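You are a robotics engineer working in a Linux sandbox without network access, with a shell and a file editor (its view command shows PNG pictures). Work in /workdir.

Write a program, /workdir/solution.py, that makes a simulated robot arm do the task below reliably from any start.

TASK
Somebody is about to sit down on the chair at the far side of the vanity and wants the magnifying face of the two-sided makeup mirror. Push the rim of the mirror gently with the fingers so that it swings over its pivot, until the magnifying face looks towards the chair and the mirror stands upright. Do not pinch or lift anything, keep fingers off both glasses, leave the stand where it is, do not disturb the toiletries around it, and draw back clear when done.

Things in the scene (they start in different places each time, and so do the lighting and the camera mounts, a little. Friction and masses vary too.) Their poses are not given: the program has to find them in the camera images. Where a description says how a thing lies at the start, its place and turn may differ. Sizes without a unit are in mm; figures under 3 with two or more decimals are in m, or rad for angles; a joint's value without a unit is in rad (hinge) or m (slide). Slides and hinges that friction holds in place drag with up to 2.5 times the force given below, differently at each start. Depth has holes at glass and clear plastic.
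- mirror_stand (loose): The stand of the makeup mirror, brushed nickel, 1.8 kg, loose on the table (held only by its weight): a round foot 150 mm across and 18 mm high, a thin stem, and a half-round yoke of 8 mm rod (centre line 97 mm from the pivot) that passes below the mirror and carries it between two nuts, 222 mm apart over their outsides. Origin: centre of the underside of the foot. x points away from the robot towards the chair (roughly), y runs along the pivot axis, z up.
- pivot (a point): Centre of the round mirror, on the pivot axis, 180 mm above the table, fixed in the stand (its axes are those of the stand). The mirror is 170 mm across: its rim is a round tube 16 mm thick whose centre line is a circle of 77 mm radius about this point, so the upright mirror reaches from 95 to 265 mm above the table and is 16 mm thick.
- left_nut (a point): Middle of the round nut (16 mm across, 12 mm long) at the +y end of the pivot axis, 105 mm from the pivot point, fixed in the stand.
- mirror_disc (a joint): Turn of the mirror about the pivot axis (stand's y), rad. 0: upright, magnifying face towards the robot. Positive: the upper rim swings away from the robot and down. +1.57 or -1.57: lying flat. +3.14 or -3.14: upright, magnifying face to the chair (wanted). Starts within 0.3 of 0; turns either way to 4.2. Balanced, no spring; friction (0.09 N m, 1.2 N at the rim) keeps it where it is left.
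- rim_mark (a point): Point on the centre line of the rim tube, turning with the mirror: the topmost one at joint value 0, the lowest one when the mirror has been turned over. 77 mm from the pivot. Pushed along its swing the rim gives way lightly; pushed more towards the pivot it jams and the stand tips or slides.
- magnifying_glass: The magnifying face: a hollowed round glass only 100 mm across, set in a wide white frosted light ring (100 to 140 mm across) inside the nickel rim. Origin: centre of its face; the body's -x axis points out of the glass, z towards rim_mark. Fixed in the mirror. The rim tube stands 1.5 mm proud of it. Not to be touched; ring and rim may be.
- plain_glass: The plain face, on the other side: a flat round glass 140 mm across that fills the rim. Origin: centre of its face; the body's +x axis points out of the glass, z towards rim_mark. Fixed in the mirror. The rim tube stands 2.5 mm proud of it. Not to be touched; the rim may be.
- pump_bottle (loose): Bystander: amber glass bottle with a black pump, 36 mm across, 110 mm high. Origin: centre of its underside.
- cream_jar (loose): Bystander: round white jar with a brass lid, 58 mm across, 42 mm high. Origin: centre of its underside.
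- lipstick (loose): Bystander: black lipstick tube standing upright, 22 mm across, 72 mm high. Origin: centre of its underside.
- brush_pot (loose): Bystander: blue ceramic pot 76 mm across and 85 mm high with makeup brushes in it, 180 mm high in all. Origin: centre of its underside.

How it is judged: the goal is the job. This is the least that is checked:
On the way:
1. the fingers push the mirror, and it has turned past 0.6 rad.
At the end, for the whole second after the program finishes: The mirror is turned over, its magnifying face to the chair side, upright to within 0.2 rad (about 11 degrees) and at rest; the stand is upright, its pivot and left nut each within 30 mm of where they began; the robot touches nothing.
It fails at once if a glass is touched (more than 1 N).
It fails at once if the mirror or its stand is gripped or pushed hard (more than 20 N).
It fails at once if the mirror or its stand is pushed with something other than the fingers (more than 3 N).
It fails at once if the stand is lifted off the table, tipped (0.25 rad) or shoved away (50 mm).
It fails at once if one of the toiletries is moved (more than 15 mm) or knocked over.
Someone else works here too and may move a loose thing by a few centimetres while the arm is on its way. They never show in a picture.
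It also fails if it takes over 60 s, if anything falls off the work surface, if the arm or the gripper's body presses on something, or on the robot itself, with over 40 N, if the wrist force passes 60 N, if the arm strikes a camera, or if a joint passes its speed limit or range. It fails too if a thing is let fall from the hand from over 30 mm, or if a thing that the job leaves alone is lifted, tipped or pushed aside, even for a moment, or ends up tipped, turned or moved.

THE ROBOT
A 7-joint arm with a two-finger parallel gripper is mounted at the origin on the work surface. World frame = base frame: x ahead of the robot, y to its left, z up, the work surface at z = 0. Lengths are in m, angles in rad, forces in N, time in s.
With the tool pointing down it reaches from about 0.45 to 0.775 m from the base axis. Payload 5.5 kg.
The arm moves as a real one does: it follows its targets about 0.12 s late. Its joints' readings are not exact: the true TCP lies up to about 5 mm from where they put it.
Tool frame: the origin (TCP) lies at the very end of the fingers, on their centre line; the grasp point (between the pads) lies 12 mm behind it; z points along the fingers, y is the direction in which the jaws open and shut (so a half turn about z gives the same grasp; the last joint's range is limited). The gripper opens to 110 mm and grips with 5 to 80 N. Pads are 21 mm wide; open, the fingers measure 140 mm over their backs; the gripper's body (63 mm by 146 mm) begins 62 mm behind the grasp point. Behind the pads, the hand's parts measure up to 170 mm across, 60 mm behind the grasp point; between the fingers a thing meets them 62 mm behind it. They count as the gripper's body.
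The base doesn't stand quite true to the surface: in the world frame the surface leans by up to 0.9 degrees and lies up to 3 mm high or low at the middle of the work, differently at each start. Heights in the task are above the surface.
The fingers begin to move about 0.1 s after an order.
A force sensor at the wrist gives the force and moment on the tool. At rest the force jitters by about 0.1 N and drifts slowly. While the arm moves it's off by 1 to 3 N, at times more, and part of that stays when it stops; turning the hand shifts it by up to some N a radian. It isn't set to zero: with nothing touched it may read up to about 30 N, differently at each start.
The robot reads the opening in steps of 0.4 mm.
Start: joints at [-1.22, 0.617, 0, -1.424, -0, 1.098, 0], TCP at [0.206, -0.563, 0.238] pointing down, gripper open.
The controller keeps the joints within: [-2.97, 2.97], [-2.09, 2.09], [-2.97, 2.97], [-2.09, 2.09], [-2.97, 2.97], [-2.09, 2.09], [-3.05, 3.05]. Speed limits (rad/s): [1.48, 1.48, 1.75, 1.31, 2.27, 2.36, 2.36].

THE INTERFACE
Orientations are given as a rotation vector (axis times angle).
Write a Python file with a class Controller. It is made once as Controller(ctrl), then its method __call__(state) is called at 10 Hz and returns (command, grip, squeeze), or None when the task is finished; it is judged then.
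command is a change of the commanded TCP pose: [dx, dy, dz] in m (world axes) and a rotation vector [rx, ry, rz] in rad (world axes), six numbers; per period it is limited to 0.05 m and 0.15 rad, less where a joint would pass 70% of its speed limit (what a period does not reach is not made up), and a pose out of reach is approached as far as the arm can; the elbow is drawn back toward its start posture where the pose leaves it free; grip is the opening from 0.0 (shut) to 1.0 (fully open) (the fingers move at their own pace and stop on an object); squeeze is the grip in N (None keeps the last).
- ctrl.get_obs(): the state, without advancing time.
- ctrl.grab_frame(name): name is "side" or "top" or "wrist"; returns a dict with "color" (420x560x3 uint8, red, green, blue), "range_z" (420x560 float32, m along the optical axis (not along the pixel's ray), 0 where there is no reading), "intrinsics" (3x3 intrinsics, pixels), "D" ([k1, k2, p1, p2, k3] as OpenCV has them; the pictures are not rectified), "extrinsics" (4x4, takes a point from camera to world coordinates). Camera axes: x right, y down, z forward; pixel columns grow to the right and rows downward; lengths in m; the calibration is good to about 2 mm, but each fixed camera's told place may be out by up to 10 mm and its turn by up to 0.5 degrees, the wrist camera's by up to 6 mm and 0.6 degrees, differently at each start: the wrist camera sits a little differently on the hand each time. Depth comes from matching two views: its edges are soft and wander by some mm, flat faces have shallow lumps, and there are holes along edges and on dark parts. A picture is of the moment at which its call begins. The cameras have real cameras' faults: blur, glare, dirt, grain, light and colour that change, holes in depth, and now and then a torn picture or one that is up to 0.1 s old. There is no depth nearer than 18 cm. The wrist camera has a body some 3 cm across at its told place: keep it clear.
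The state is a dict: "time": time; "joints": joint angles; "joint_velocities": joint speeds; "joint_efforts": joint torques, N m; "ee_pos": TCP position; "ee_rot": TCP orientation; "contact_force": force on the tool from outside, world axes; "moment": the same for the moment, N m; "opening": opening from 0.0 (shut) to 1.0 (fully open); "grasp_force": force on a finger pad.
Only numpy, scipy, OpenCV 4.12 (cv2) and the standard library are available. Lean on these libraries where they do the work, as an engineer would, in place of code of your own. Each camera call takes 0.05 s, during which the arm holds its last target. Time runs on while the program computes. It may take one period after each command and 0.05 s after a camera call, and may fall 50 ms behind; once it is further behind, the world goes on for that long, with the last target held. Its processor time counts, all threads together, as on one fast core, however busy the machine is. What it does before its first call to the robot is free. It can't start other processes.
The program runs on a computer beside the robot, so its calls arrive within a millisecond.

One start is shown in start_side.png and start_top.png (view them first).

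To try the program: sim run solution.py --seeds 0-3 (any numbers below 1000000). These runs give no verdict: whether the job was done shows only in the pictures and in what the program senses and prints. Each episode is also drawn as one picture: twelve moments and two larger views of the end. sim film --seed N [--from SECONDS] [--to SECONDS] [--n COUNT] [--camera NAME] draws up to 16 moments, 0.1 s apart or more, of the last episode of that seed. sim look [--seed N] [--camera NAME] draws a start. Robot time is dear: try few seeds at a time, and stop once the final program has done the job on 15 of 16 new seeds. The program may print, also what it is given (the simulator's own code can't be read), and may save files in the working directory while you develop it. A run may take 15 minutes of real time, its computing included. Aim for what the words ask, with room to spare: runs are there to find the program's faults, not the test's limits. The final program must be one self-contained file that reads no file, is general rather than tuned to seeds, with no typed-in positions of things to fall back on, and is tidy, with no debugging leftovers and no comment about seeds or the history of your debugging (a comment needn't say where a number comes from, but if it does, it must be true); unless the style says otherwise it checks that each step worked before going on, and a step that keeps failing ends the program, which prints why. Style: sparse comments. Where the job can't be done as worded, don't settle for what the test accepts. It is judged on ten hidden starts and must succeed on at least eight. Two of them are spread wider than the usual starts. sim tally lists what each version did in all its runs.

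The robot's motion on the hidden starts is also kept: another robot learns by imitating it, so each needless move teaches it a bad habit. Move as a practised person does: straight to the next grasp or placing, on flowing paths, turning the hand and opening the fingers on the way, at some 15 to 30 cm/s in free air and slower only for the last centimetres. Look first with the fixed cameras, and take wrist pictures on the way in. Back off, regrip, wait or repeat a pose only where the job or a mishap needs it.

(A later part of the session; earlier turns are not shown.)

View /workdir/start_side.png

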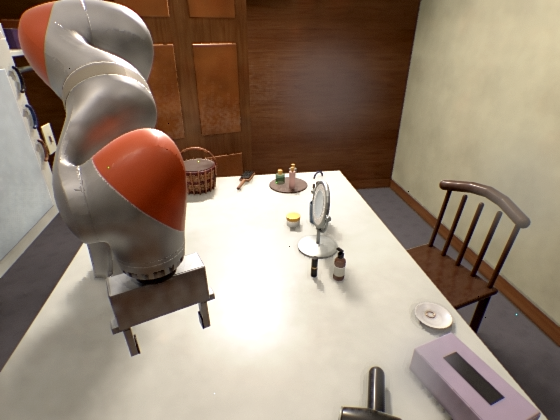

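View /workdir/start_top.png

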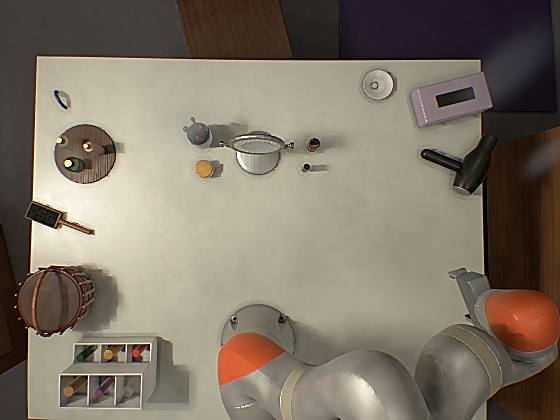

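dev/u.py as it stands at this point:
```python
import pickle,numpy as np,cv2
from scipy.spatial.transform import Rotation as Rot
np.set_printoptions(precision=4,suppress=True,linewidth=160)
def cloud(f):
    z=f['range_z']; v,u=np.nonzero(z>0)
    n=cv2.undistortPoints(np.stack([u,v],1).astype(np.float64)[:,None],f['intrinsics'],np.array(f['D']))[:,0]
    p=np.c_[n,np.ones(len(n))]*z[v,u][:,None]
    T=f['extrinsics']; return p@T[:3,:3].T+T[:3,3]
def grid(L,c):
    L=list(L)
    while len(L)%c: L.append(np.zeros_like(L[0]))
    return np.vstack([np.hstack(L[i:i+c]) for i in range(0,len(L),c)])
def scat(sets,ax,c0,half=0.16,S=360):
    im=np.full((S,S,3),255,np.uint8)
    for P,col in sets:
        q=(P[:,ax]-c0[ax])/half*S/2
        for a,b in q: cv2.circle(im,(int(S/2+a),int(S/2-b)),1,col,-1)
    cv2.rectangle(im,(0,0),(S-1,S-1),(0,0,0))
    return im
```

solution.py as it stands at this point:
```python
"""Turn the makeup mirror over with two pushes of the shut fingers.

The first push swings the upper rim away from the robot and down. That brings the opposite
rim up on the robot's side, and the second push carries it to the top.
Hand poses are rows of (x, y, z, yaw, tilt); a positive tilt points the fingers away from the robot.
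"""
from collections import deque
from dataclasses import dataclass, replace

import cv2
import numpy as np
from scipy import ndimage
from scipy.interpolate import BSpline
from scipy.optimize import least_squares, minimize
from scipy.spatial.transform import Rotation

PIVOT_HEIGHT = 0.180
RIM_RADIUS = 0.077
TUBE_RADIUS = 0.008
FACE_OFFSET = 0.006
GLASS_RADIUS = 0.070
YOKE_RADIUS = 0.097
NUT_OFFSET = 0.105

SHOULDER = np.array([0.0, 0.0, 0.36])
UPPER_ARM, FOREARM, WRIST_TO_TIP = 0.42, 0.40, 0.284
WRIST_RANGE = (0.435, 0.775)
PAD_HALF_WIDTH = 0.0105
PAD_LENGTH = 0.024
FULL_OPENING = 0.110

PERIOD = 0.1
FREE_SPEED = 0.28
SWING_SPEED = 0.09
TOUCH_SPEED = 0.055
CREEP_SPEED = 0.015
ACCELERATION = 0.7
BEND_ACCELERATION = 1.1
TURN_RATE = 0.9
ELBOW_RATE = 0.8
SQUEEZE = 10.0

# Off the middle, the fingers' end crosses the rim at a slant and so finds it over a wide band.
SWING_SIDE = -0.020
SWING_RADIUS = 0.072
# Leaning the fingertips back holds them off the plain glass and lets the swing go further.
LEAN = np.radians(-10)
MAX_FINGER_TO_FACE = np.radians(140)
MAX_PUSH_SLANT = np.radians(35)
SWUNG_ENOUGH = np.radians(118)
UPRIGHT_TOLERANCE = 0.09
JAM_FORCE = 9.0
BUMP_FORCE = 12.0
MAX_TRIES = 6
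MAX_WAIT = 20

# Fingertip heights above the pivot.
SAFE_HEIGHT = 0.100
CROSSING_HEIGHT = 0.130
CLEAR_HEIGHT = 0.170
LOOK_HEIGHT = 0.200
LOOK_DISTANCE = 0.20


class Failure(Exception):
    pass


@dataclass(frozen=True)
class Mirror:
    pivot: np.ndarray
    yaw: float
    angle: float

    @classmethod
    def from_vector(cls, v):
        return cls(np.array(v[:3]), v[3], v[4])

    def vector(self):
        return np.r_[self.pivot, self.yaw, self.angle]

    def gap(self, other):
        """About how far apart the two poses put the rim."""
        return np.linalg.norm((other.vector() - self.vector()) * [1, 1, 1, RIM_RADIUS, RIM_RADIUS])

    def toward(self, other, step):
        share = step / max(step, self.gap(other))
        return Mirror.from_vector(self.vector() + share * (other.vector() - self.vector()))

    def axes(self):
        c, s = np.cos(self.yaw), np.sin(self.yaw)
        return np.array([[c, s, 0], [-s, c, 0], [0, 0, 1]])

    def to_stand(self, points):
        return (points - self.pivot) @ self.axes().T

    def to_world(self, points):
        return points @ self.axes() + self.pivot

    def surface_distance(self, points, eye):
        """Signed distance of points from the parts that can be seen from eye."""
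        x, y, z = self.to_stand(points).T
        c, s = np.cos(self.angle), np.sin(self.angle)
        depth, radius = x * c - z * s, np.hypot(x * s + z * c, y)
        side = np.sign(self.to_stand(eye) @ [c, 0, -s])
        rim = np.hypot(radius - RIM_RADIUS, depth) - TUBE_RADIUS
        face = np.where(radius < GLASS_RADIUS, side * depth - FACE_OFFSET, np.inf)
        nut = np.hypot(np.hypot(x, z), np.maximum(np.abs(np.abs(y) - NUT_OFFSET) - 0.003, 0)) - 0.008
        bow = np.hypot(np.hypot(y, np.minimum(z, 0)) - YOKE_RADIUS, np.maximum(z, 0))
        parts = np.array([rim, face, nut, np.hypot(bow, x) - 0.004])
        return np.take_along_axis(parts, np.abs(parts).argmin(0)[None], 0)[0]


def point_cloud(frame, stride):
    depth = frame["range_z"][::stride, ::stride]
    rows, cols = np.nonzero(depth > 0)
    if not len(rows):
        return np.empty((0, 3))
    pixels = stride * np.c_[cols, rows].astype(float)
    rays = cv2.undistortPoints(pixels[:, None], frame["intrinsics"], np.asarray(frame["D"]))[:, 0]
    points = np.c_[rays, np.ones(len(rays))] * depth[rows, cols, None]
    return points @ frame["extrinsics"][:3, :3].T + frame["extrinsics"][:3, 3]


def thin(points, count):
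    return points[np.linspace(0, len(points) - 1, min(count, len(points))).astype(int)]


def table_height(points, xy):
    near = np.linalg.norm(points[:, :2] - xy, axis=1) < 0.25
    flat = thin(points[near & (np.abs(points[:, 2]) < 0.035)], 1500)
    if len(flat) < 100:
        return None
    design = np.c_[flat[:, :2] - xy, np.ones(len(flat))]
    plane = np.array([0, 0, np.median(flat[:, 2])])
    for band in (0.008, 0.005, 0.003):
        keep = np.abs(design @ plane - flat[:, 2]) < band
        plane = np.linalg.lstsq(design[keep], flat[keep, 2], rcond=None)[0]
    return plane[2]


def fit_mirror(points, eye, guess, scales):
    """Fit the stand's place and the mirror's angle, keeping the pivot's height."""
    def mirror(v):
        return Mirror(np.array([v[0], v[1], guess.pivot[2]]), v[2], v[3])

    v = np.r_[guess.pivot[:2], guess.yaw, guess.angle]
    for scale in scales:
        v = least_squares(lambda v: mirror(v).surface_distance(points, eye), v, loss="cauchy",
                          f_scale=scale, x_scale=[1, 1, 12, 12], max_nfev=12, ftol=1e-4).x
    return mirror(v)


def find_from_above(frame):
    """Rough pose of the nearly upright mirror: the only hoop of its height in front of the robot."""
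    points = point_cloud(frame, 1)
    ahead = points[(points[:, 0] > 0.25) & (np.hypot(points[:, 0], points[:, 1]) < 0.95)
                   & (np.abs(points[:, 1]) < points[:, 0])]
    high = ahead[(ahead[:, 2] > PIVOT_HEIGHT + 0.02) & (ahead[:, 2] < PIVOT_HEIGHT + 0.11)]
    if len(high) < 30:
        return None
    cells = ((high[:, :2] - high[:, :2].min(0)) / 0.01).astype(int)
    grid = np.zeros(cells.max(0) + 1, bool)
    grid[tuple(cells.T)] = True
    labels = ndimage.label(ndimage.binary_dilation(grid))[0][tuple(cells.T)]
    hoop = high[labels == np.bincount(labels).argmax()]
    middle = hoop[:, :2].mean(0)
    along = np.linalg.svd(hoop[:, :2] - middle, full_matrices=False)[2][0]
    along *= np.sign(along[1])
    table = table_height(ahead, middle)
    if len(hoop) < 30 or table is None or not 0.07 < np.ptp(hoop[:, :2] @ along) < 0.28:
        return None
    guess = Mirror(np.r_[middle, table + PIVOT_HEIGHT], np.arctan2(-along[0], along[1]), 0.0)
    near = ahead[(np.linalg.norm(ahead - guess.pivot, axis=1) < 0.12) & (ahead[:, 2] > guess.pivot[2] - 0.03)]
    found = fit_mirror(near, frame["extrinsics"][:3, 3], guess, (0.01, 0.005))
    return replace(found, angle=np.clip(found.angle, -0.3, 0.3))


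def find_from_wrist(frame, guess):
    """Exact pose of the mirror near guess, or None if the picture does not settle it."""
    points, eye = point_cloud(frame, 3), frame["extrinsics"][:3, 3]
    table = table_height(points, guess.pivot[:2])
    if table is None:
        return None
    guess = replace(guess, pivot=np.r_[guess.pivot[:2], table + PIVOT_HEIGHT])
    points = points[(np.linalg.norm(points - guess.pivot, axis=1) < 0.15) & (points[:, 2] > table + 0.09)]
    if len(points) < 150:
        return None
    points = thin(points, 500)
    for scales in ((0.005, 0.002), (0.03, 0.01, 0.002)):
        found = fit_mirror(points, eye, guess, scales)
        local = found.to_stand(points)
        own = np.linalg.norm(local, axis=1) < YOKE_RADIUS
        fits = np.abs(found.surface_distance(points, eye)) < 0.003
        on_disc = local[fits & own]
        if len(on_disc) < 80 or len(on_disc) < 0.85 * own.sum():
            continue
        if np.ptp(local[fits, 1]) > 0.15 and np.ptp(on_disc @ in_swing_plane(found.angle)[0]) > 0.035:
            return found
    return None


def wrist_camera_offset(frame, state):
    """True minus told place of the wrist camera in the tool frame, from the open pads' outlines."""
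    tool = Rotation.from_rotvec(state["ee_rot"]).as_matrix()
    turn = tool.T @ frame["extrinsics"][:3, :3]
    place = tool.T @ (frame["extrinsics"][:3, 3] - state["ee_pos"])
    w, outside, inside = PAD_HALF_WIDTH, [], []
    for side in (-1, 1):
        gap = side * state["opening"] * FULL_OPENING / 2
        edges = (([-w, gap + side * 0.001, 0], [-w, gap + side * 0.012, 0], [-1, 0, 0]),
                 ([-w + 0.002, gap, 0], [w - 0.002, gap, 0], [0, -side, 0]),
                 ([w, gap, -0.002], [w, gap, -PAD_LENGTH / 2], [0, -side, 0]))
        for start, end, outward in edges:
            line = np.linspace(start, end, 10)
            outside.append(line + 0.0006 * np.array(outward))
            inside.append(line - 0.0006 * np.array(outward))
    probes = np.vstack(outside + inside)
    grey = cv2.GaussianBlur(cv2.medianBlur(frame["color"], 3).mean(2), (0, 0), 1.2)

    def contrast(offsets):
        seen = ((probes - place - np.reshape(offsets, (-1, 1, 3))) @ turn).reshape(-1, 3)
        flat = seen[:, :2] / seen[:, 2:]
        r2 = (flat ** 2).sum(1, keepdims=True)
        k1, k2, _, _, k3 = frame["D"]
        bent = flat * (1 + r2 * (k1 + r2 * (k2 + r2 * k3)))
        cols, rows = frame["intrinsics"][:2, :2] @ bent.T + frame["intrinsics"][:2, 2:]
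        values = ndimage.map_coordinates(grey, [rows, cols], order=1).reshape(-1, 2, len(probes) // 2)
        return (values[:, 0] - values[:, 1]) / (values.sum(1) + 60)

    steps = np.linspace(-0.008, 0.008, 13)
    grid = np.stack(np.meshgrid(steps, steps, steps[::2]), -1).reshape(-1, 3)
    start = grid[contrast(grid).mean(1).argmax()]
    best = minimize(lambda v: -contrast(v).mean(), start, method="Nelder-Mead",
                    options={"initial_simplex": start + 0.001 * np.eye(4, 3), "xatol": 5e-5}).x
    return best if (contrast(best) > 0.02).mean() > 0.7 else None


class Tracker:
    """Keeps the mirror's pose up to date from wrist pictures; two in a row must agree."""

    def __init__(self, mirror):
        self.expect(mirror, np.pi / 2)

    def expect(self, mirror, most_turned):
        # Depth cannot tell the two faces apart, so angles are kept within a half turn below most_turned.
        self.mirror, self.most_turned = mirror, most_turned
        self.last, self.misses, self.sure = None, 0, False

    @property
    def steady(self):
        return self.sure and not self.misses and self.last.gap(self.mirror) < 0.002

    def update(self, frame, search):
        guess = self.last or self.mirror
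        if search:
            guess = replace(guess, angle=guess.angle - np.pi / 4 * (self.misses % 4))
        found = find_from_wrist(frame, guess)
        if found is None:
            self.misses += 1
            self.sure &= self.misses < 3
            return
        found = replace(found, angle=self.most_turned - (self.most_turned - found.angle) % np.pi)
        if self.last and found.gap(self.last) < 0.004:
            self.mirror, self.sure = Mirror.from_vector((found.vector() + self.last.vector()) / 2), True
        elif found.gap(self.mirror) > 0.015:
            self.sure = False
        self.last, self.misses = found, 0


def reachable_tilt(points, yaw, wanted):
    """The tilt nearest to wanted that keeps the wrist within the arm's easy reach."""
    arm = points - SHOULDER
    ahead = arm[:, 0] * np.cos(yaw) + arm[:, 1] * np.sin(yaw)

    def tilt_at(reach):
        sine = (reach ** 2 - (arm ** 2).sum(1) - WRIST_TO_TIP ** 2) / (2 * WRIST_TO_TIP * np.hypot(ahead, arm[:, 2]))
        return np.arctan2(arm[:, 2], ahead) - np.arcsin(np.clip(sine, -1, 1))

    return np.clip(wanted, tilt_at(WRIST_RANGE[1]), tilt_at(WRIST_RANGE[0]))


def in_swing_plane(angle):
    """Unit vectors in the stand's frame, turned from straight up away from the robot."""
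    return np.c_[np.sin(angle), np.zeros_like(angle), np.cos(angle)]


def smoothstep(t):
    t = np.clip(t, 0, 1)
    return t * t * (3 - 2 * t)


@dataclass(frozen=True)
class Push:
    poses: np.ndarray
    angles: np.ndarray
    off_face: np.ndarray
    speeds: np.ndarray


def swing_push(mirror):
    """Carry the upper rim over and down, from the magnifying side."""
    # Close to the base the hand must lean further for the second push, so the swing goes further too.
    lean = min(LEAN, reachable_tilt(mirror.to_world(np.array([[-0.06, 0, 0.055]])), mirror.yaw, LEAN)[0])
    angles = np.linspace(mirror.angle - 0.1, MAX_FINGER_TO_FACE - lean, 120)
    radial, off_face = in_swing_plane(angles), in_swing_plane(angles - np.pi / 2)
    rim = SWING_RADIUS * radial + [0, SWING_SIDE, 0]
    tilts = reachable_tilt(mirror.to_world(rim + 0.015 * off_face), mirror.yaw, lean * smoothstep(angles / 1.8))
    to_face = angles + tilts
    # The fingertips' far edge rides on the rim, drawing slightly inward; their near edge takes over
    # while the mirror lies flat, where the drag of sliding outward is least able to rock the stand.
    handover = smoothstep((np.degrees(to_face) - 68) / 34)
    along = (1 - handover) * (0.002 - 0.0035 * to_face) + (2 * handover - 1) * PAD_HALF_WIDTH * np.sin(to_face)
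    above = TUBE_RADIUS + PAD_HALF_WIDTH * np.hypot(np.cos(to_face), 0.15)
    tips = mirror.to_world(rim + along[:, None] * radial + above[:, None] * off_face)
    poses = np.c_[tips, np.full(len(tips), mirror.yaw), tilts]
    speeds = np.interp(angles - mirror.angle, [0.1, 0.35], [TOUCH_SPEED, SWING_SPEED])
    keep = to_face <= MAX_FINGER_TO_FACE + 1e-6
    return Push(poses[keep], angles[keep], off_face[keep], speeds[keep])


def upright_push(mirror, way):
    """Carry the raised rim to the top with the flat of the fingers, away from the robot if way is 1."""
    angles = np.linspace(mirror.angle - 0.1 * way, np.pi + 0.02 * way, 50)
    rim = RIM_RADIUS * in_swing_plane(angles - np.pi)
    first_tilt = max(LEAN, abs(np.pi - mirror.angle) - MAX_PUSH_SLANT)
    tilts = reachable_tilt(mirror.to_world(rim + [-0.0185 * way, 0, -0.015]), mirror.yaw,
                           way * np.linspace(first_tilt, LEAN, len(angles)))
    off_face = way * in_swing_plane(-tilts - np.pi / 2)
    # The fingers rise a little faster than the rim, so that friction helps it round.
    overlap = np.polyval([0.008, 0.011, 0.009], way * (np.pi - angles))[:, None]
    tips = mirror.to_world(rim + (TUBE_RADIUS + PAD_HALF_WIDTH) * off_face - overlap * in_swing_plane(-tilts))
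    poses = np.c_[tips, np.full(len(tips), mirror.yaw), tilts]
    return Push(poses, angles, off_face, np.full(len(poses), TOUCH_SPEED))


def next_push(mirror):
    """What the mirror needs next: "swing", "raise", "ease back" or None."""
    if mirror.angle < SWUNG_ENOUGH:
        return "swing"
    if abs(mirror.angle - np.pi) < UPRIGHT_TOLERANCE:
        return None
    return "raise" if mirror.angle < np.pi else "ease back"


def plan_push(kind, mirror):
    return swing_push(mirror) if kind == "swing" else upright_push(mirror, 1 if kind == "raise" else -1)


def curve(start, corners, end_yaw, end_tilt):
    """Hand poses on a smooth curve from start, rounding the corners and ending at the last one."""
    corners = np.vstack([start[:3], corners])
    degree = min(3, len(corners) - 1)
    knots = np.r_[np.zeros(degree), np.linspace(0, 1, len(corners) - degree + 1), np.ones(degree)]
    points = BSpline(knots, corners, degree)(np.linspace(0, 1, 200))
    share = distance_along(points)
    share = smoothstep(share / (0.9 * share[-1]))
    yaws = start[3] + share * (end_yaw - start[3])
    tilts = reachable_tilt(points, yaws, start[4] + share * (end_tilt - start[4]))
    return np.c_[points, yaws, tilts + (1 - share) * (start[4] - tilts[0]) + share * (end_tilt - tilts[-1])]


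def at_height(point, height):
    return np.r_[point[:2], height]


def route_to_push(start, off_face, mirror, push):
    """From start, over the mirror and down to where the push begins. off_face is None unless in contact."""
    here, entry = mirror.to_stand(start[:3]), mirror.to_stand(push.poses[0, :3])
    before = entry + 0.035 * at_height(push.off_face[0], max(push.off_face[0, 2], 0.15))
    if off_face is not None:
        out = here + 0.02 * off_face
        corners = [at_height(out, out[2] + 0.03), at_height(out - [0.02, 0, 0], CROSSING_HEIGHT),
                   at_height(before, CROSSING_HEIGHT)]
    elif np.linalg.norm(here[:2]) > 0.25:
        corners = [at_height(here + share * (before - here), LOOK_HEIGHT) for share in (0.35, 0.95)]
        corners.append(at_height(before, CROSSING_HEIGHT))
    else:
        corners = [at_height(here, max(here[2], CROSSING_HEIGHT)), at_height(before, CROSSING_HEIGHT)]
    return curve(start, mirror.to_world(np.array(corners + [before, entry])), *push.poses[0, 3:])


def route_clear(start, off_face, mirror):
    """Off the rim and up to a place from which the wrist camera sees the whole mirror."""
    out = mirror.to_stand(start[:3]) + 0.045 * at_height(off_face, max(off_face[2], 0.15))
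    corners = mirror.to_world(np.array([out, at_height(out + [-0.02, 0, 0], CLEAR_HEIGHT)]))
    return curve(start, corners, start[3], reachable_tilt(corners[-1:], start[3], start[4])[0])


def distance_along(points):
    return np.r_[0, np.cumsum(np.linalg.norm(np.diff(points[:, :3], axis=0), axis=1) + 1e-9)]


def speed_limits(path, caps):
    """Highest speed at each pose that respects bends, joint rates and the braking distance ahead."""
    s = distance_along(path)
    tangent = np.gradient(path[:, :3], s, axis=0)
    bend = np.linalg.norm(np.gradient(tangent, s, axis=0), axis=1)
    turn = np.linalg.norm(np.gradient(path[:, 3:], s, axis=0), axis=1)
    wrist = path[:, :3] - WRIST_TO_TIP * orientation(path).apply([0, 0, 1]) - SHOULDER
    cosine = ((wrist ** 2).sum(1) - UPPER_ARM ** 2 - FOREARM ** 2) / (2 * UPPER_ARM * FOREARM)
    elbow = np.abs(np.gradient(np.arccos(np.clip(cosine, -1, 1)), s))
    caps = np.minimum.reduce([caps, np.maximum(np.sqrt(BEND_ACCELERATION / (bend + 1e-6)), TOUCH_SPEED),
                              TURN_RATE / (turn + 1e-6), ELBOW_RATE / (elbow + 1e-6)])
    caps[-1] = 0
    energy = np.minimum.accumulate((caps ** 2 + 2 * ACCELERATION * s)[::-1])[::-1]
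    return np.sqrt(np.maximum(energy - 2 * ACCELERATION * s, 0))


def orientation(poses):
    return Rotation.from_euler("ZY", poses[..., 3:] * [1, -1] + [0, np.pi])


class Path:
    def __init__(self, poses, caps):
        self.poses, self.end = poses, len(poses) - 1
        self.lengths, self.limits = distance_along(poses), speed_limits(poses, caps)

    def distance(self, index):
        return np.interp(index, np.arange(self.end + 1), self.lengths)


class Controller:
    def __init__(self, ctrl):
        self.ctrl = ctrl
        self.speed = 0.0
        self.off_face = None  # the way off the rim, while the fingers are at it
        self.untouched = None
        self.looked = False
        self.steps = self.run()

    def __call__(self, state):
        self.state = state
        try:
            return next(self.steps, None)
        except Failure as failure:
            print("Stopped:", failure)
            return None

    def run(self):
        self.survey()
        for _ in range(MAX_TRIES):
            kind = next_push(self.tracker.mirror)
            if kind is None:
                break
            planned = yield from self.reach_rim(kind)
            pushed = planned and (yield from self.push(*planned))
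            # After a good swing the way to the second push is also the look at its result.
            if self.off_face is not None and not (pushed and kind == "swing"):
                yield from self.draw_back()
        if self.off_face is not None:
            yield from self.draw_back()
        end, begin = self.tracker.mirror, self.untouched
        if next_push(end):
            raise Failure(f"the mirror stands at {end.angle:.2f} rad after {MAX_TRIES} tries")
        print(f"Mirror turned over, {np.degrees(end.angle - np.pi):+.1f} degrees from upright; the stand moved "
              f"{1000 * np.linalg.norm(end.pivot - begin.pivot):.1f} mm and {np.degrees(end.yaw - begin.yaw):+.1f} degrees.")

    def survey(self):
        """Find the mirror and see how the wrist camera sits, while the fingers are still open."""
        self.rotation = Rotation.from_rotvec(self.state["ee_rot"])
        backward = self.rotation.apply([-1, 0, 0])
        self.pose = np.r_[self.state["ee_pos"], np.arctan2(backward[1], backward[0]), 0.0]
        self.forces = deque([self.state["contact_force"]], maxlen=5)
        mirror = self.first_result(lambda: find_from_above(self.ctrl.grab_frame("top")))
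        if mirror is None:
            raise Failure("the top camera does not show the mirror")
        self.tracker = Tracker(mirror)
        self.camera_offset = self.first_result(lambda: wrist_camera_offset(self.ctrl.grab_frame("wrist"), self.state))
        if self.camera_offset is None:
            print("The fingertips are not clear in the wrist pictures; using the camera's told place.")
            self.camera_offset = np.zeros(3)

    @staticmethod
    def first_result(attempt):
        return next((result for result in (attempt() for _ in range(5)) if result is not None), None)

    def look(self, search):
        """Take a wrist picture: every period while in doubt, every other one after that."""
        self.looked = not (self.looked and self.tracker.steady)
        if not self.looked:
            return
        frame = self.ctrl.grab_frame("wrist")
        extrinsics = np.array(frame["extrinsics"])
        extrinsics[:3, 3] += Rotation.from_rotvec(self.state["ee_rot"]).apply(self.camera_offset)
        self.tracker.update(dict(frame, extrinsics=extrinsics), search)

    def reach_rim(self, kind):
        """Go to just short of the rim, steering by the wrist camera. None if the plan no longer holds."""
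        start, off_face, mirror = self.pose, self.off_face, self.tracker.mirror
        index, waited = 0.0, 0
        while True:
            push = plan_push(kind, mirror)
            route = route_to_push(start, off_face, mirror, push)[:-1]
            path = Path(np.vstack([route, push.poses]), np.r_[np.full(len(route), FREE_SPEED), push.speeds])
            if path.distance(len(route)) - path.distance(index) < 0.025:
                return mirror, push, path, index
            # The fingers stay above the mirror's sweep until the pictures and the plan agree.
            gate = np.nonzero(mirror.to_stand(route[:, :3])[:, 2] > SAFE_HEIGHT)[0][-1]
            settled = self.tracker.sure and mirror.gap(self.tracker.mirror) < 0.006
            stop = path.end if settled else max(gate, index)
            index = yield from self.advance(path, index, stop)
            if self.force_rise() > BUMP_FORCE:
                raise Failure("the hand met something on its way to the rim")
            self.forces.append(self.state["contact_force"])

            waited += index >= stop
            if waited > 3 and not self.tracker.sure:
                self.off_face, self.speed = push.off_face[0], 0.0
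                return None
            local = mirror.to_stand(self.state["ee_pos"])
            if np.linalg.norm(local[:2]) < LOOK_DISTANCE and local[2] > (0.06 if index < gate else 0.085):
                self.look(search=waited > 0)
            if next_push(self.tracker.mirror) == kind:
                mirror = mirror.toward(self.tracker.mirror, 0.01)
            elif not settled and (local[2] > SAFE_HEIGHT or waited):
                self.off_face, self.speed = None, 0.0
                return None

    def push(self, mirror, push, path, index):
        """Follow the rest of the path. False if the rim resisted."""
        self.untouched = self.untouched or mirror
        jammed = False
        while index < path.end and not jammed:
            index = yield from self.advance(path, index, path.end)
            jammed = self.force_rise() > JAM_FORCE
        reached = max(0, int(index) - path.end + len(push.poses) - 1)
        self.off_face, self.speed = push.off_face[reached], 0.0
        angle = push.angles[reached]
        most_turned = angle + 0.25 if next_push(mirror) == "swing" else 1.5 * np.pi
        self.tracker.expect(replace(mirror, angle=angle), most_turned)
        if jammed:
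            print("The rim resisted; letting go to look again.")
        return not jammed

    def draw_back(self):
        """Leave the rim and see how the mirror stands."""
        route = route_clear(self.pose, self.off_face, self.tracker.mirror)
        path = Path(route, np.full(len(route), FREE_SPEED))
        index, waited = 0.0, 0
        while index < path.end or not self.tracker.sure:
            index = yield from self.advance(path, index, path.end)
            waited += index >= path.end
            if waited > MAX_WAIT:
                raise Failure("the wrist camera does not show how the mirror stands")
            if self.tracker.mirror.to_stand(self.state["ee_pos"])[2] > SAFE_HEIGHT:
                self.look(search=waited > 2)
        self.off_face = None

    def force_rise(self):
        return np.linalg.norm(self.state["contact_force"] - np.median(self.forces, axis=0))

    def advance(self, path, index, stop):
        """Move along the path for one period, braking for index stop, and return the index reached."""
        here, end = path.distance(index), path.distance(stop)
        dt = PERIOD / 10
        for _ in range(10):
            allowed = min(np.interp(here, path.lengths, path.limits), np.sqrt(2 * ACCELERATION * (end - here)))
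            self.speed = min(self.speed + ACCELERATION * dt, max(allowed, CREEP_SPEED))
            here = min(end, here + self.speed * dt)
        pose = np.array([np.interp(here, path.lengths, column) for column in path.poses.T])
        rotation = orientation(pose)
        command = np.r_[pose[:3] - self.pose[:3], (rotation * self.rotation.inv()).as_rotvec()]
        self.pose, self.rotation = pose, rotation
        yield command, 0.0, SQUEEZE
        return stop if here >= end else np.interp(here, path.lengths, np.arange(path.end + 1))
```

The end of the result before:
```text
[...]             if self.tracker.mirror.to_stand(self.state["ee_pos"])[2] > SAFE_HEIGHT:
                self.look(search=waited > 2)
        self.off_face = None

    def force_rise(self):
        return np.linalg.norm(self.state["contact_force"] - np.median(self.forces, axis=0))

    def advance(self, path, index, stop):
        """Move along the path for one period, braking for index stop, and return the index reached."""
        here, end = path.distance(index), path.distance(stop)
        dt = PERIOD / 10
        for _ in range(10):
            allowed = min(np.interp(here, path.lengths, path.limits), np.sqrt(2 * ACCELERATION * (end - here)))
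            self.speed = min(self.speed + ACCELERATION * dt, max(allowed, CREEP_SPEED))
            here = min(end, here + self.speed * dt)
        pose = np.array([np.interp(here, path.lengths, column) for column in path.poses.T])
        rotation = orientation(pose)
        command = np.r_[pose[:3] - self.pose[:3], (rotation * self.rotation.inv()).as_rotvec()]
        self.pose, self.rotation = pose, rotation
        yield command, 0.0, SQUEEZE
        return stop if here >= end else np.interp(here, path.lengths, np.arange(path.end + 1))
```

```bash
cd /workdir; time sim look --seed 200 --camera wrist; python3 -c "
import cv2,glob,os
f=max(glob.glob('pics/*.png'),key=os.path.getmtime);print(f,cv2.imread(f).shape)"
```

```text
picture: /workdir/pics/look_1.png
pics/look_1.png (420, 560, 3)

real	0m3.214s
user	0m0.036s
sys	0m0.012s
```

```bash
cd /workdir; mkdir -p looks; for s in $(seq 200 235); do f=$(sim look --seed $s --camera wrist | awk '{print $2}'); mv $f looks/w$s.png; done; cat > dev/t4.py <<'E'
import sys,glob;sys.path.insert(0,'.')
from u import *
import solution as S
d=pickle.load(open('data/s0.pkl','rb'));O=[];I=[]
for fn in sorted(glob.glob('looks/w*.png')):
    im=cv2.imread(fn);o=S.wrist_camera_offset(dict(d['wrist'],color=np.ascontiguousarray(im[...,::-1])),d['st']);I.append(im[230:360:2,::2])
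    if o is None: print(fn,'FAIL')
    else: O.append(o*1e3)
O=np.array(O);print(len(O),O.mean(0),O.std(0),np.sort(np.linalg.norm(O,axis=1)).round(1))
cv2.imwrite('pics/w.png',grid(I,4))
E
python3 dev/t4.py
```

View /workdir/pics/w.png

```text
36 [-0.8743 -0.2715  1.061 ] [2.6918 2.5736 2.4536] [0.8 1.4 1.9 2.2 2.3 2.4 2.4 2.7 3.  3.1 3.3 3.4 3.7 3.8 3.8 4.  4.  4.4 4.8 4.9 5.  5.2 5.3 5.4 5.5 5.5 5.5 5.7 5.7 5.9 6.  6.3 6.5 6.6 6.9 7.8]
```

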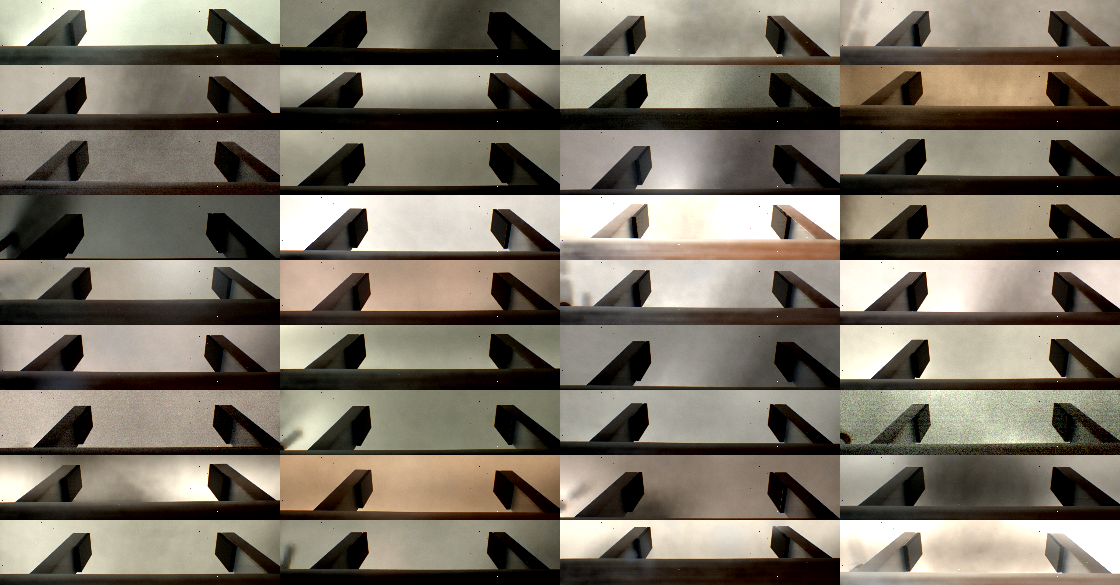

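```bash
cd /workdir; python3 - <<'E'
s=open('solution.py').read()
def rep(a,b):
    global s
    assert s.count(a)==1,a
    s=s.replace(a,b)
rep("""            print("The fingertips are not clear in the wrist pictures; using the camera's told place.")
            self.camera_offset = np.zeros(3)
""","""            raise Failure("the wrist camera does not show the fingertips")
""")
rep('"""Exact pose of','"""Close pose of') if False else rep("Exact pose of the mirror near guess","Precise pose of the mirror near guess")
rep("""        print(f"Mirror turned over, {np.degrees(end.angle - np.pi):+.1f} degrees from upright; the stand moved "
              f"{1000 * np.linalg.norm(end.pivot - begin.pivot):.1f} mm and {np.degrees(end.yaw - begin.yaw):+.1f} degrees.")
""","""        shift, twist = 1000 * np.linalg.norm(end.pivot - begin.pivot), np.degrees(end.yaw - begin.yaw)
        print(f"Mirror turned over, {np.degrees(end.angle - np.pi):+.1f} degrees from upright; "
              f"the stand moved {shift:.1f} mm and {twist:+.1f} degrees.")
""")
open('solution.py','w').write(s)
E
sim run solution.py --seeds 1000-1007
```

```text
seed 1000: ran (10.9 s)
  peaks (forces smoothed over 0.04 s; joint_speed as a share of its limit): {'wrist_N': 3.95, 'joint_speed': 0.53}
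  printed:
    Mirror turned over, -0.4 degrees from upright; the stand moved 1.1 mm and +0.3 degrees.
seed 1001: ran (11.6 s)
  peaks (forces smoothed over 0.04 s; joint_speed as a share of its limit): {'wrist_N': 3.73, 'joint_speed': 0.59}
  printed:
    Mirror turned over, -1.6 degrees from upright; the stand moved 1.5 mm and -0.0 degrees.
seed 1002: ran (11.2 s)
  peaks (forces smoothed over 0.04 s; joint_speed as a share of its limit): {'wrist_N': 4.78, 'joint_speed': 0.47}
  printed:
    Mirror turned over, -1.4 degrees from upright; the stand moved 0.7 mm and -0.1 degrees.
seed 1003: ran (11.2 s)
  peaks (forces smoothed over 0.04 s; joint_speed as a share of its limit): {'wrist_N': 3.93, 'joint_speed': 0.61}
  printed:
    Mirror turned over, +2.8 degrees from upright; the stand moved 2.5 mm and -0.8 degrees.
seed 1004: ran (10.6 s)
  peaks (forces smoothed over 0.04 s; joint_speed as a share of its limit): {'wrist_N': 5.32, 'joint_speed': 0.58}
  printed:
    Mirror turned over, -0.9 degrees from upright; the stand moved 1.1 mm and +0.1 degrees.
seed 1005: ran (11.6 s)
  peaks (forces smoothed over 0.04 s; joint_speed as a share of its limit): {'wrist_N': 5.03, 'joint_speed': 0.6}
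  printed:
    Mirror turned over, +1.3 degrees from upright; the stand moved 1.1 mm and -0.1 degrees.
seed 1006: ran (11.4 s)
  peaks (forces smoothed over 0.04 s; joint_speed as a share of its limit): {'wrist_N': 4.41, 'joint_speed': 0.56}
  printed:
    Mirror turned over, -0.5 degrees from upright; the stand moved 0.9 mm and +0.1 degrees.
seed 1007: ran (11.85 s)
  peaks (forces smoothed over 0.04 s; joint_speed as a share of its limit): {'wrist_N': 3.96, 'joint_speed': 0.61}
  printed:
    Mirror turned over, +0.3 degrees from upright; the stand moved 1.3 mm and -0.1 degrees.
seed 1000 drawn, picture: /workdir/pics/film_34_1000.png
seed 1001 drawn, picture: /workdir/pics/film_34_1001.png
seed 1002 drawn, picture: /workdir/pics/film_34_1002.png
seed 1003 drawn, picture: /workdir/pics/film_34_1003.png
seed 1004 drawn, picture: /workdir/pics/film_34_1004.png
seed 1005 drawn, picture: /workdir/pics/film_34_1005.png
seed 1006 drawn, picture: /workdir/pics/film_34_1006.png
seed 1007 drawn, picture: /workdir/pics/film_34_1007.png
8 run
```

```bash
cd /workdir; sim run solution.py --seeds 1008-1015 | grep -v drawn; sim tally solution.py; python3 - <<'E'
import cv2,glob,numpy as np
L=[]
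for s in range(1000,1016):
    im=cv2.imread(glob.glob(f'pics/film_*_{s}.png')[0]); L.append(cv2.resize(im[675:,:600],(330,248),interpolation=cv2.INTER_AREA))
cv2.imwrite('pics/ends.png',np.vstack([np.hstack(L[i:i+4]) for i in range(0,16,4)]))
E
```

View /workdir/pics/ends.png

View /workdir/pics/film_34_1003.png

```text
seed 1008: ran (11.1 s)
  peaks (forces smoothed over 0.04 s; joint_speed as a share of its limit): {'wrist_N': 3.95, 'joint_speed': 0.6}
  printed:
    Mirror turned over, -1.8 degrees from upright; the stand moved 0.9 mm and -0.1 degrees.
seed 1009: ran (11.6 s)
  peaks (forces smoothed over 0.04 s; joint_speed as a share of its limit): {'wrist_N': 4.14, 'joint_speed': 0.53}
  printed:
    Mirror turned over, -0.6 degrees from upright; the stand moved 0.8 mm and +0.3 degrees.
seed 1010: ran (10.9 s)
  peaks (forces smoothed over 0.04 s; joint_speed as a share of its limit): {'wrist_N': 3.95, 'joint_speed': 0.6}
  printed:
    Mirror turned over, +0.0 degrees from upright; the stand moved 1.1 mm and +0.0 degrees.
seed 1011: ran (11.75 s)
  peaks (forces smoothed over 0.04 s; joint_speed as a share of its limit): {'wrist_N': 5.33, 'joint_speed': 0.46}
  printed:
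    Mirror turned over, -0.7 degrees from upright; the stand moved 0.8 mm and +0.1 degrees.
seed 1012: ran (11.45 s)
  peaks (forces smoothed over 0.04 s; joint_speed as a share of its limit): {'wrist_N': 4.12, 'joint_speed': 0.61}
  printed:
    Mirror turned over, -0.2 degrees from upright; the stand moved 0.9 mm and +0.0 degrees.
seed 1013: ran (11.8 s)
  peaks (forces smoothed over 0.04 s; joint_speed as a share of its limit): {'wrist_N': 3.58, 'joint_speed': 0.61}
  printed:
    Mirror turned over, +1.5 degrees from upright; the stand moved 2.0 mm and +0.1 degrees.
seed 1014: ran (11.65 s)
  peaks (forces smoothed over 0.04 s; joint_speed as a share of its limit): {'wrist_N': 4.17, 'joint_speed': 0.62}
  printed:
    Mirror turned over, +3.9 degrees from upright; the stand moved 3.1 mm and -0.1 degrees.
seed 1015: ran (11.65 s)
  peaks (forces smoothed over 0.04 s; joint_speed as a share of its limit): {'wrist_N': 4.68, 'joint_speed': 0.61}
  printed:
    Mirror turned over, -0.2 degrees from upright; the stand moved 1.1 mm and +0.1 degrees.
8 run
version 1, dev/cap.py: 8 runs, on seeds 0-7; peak wrist force 0 N, highest fall 0 mm, largest shift of a thing to be left alone 0 mm
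version 2, dev/appr.py: 3 runs, on seeds 0-2; peak wrist force 4 N, highest fall 0 mm, largest shift of a thing to be left alone 0 mm
version 3, dev/logged.py: 2 runs, on seeds 0-1; peak wrist force 7 N, highest fall 0 mm, largest shift of a thing to be left alone 6 mm
version 4, dev/logged.py: 8 runs, on seeds 1-8; peak wrist force 6 N, highest fall 0 mm, largest shift of a thing to be left alone 10 mm
version 5, dev/logged.py: 3 runs, on seeds 0-1,6; peak wrist force 5 N, highest fall 0 mm, largest shift of a thing to be left alone 0 mm
version 6, dev/logged.py: 1 runs, on seeds 4; peak wrist force 4 N, highest fall 0 mm, largest shift of a thing to be left alone 0 mm
version 7, dev/logged.py: 1 runs, on seeds 2; peak wrist force 4 N, highest fall 0 mm, largest shift of a thing to be left alone 0 mm
version 8, solution.py as it stands: 16 runs, on seeds 1000-1015; peak wrist force 5 N, highest fall 0 mm, largest shift of a thing to be left alone 0 mm
```

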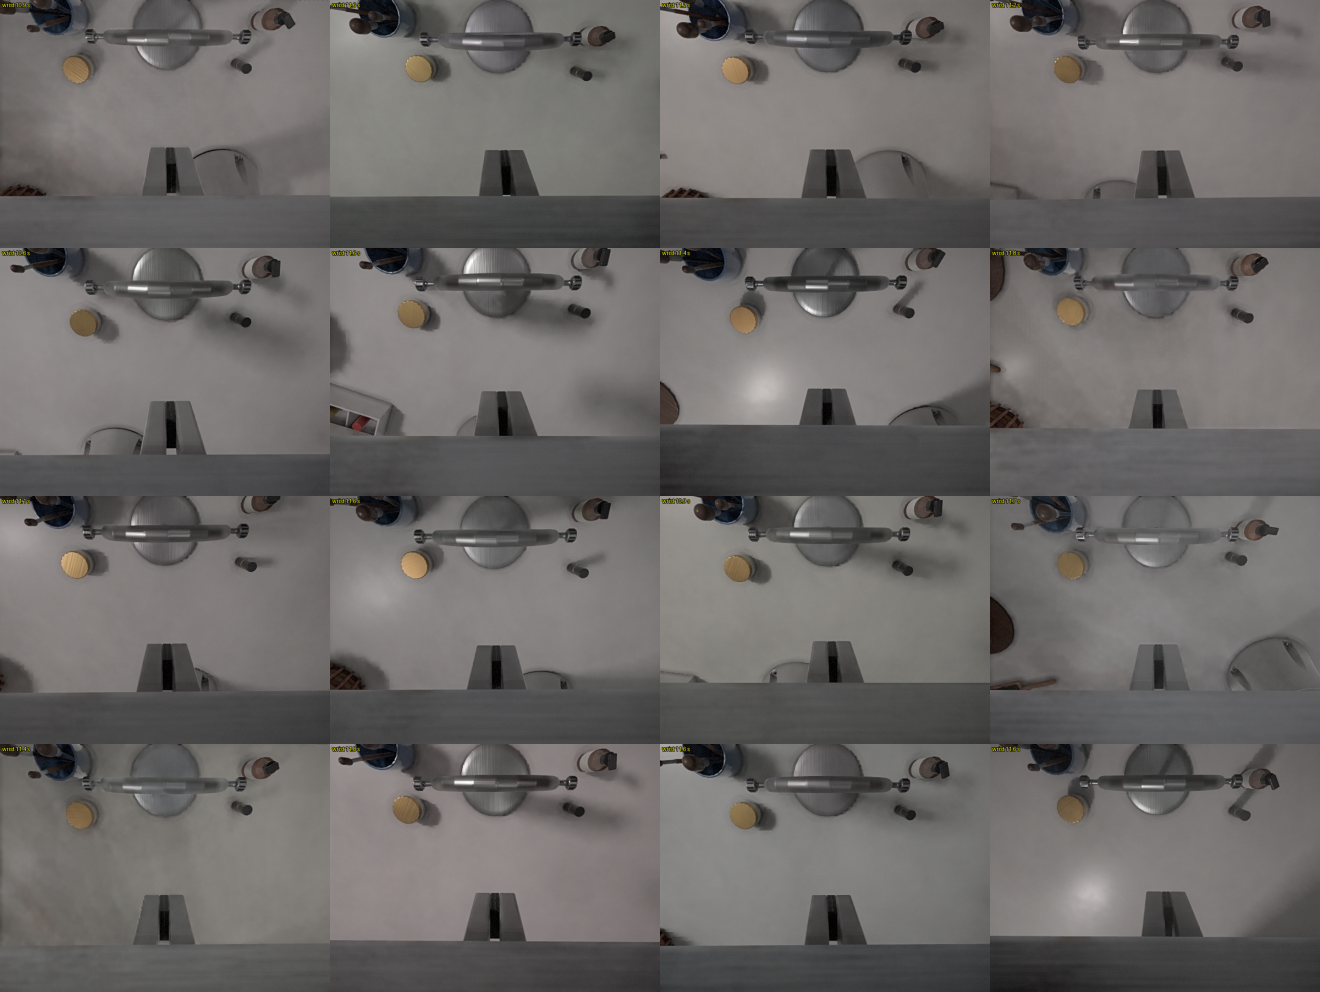

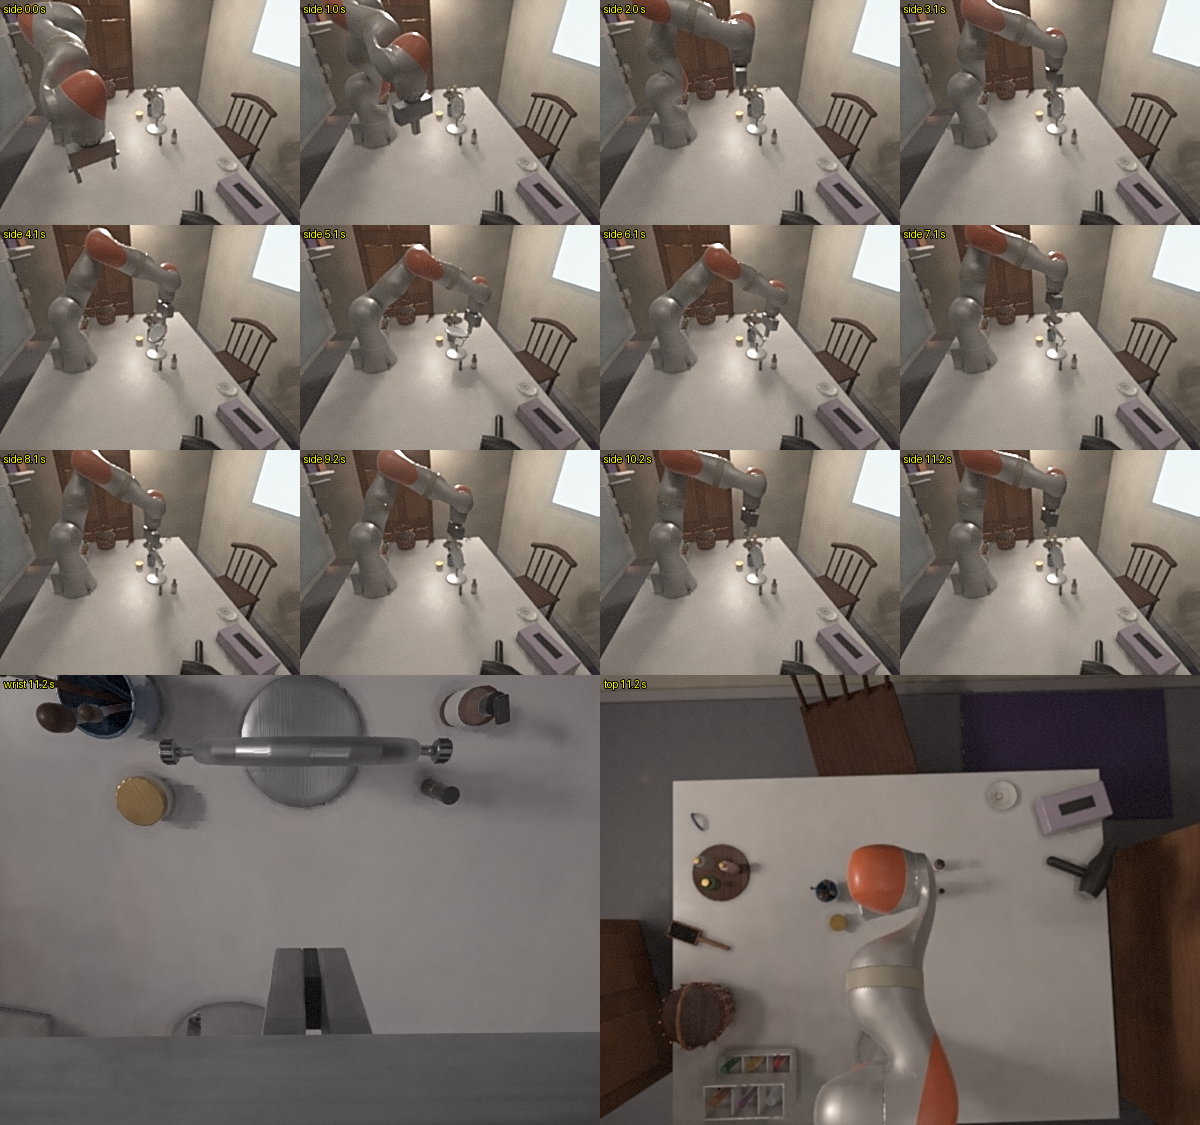

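```bash
cd /workdir; python3 - <<'E'
import subprocess,cv2,numpy as np
T=[10.9,11.6,11.2,11.2,10.6,11.6,11.4,11.85,11.1,11.6,10.9,11.75,11.45,11.8,11.65,11.65];L=[]
for s,t in zip(range(1000,1016),T):
    o=subprocess.run(f'sim film --seed {s} --from {t-3.0:.1f} --to {t-2.3:.1f} --n 2 --camera wrist',shell=True,capture_output=True,text=True).stdout
    im=cv2.imread(o.split()[-1]); im=im[:, :im.shape[0]*8//3]; L.append(cv2.resize(im,(440,165),interpolation=cv2.INTER_AREA))
L+=[L[0]*0]*2
cv2.imwrite('pics/faces.png',np.vstack([np.hstack(L[i:i+3]) for i in range(0,18,3)]))
E
grep -n -i -E "seed|debug|pickle|open\(" solution.py; wc -l solution.py
```

View /workdir/pics/faces.png

```text
566 solution.py
```

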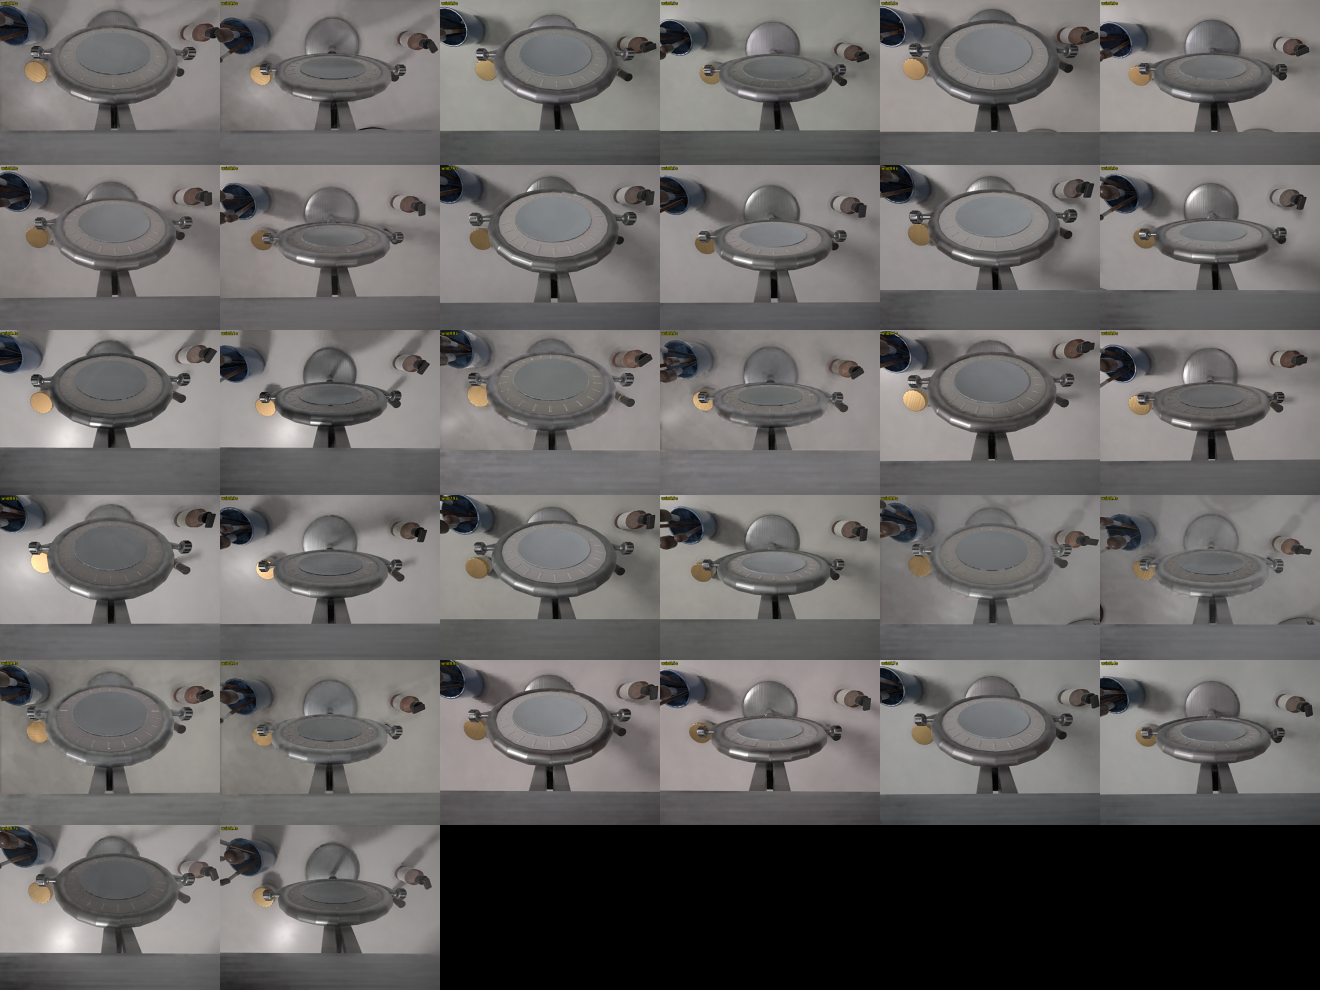

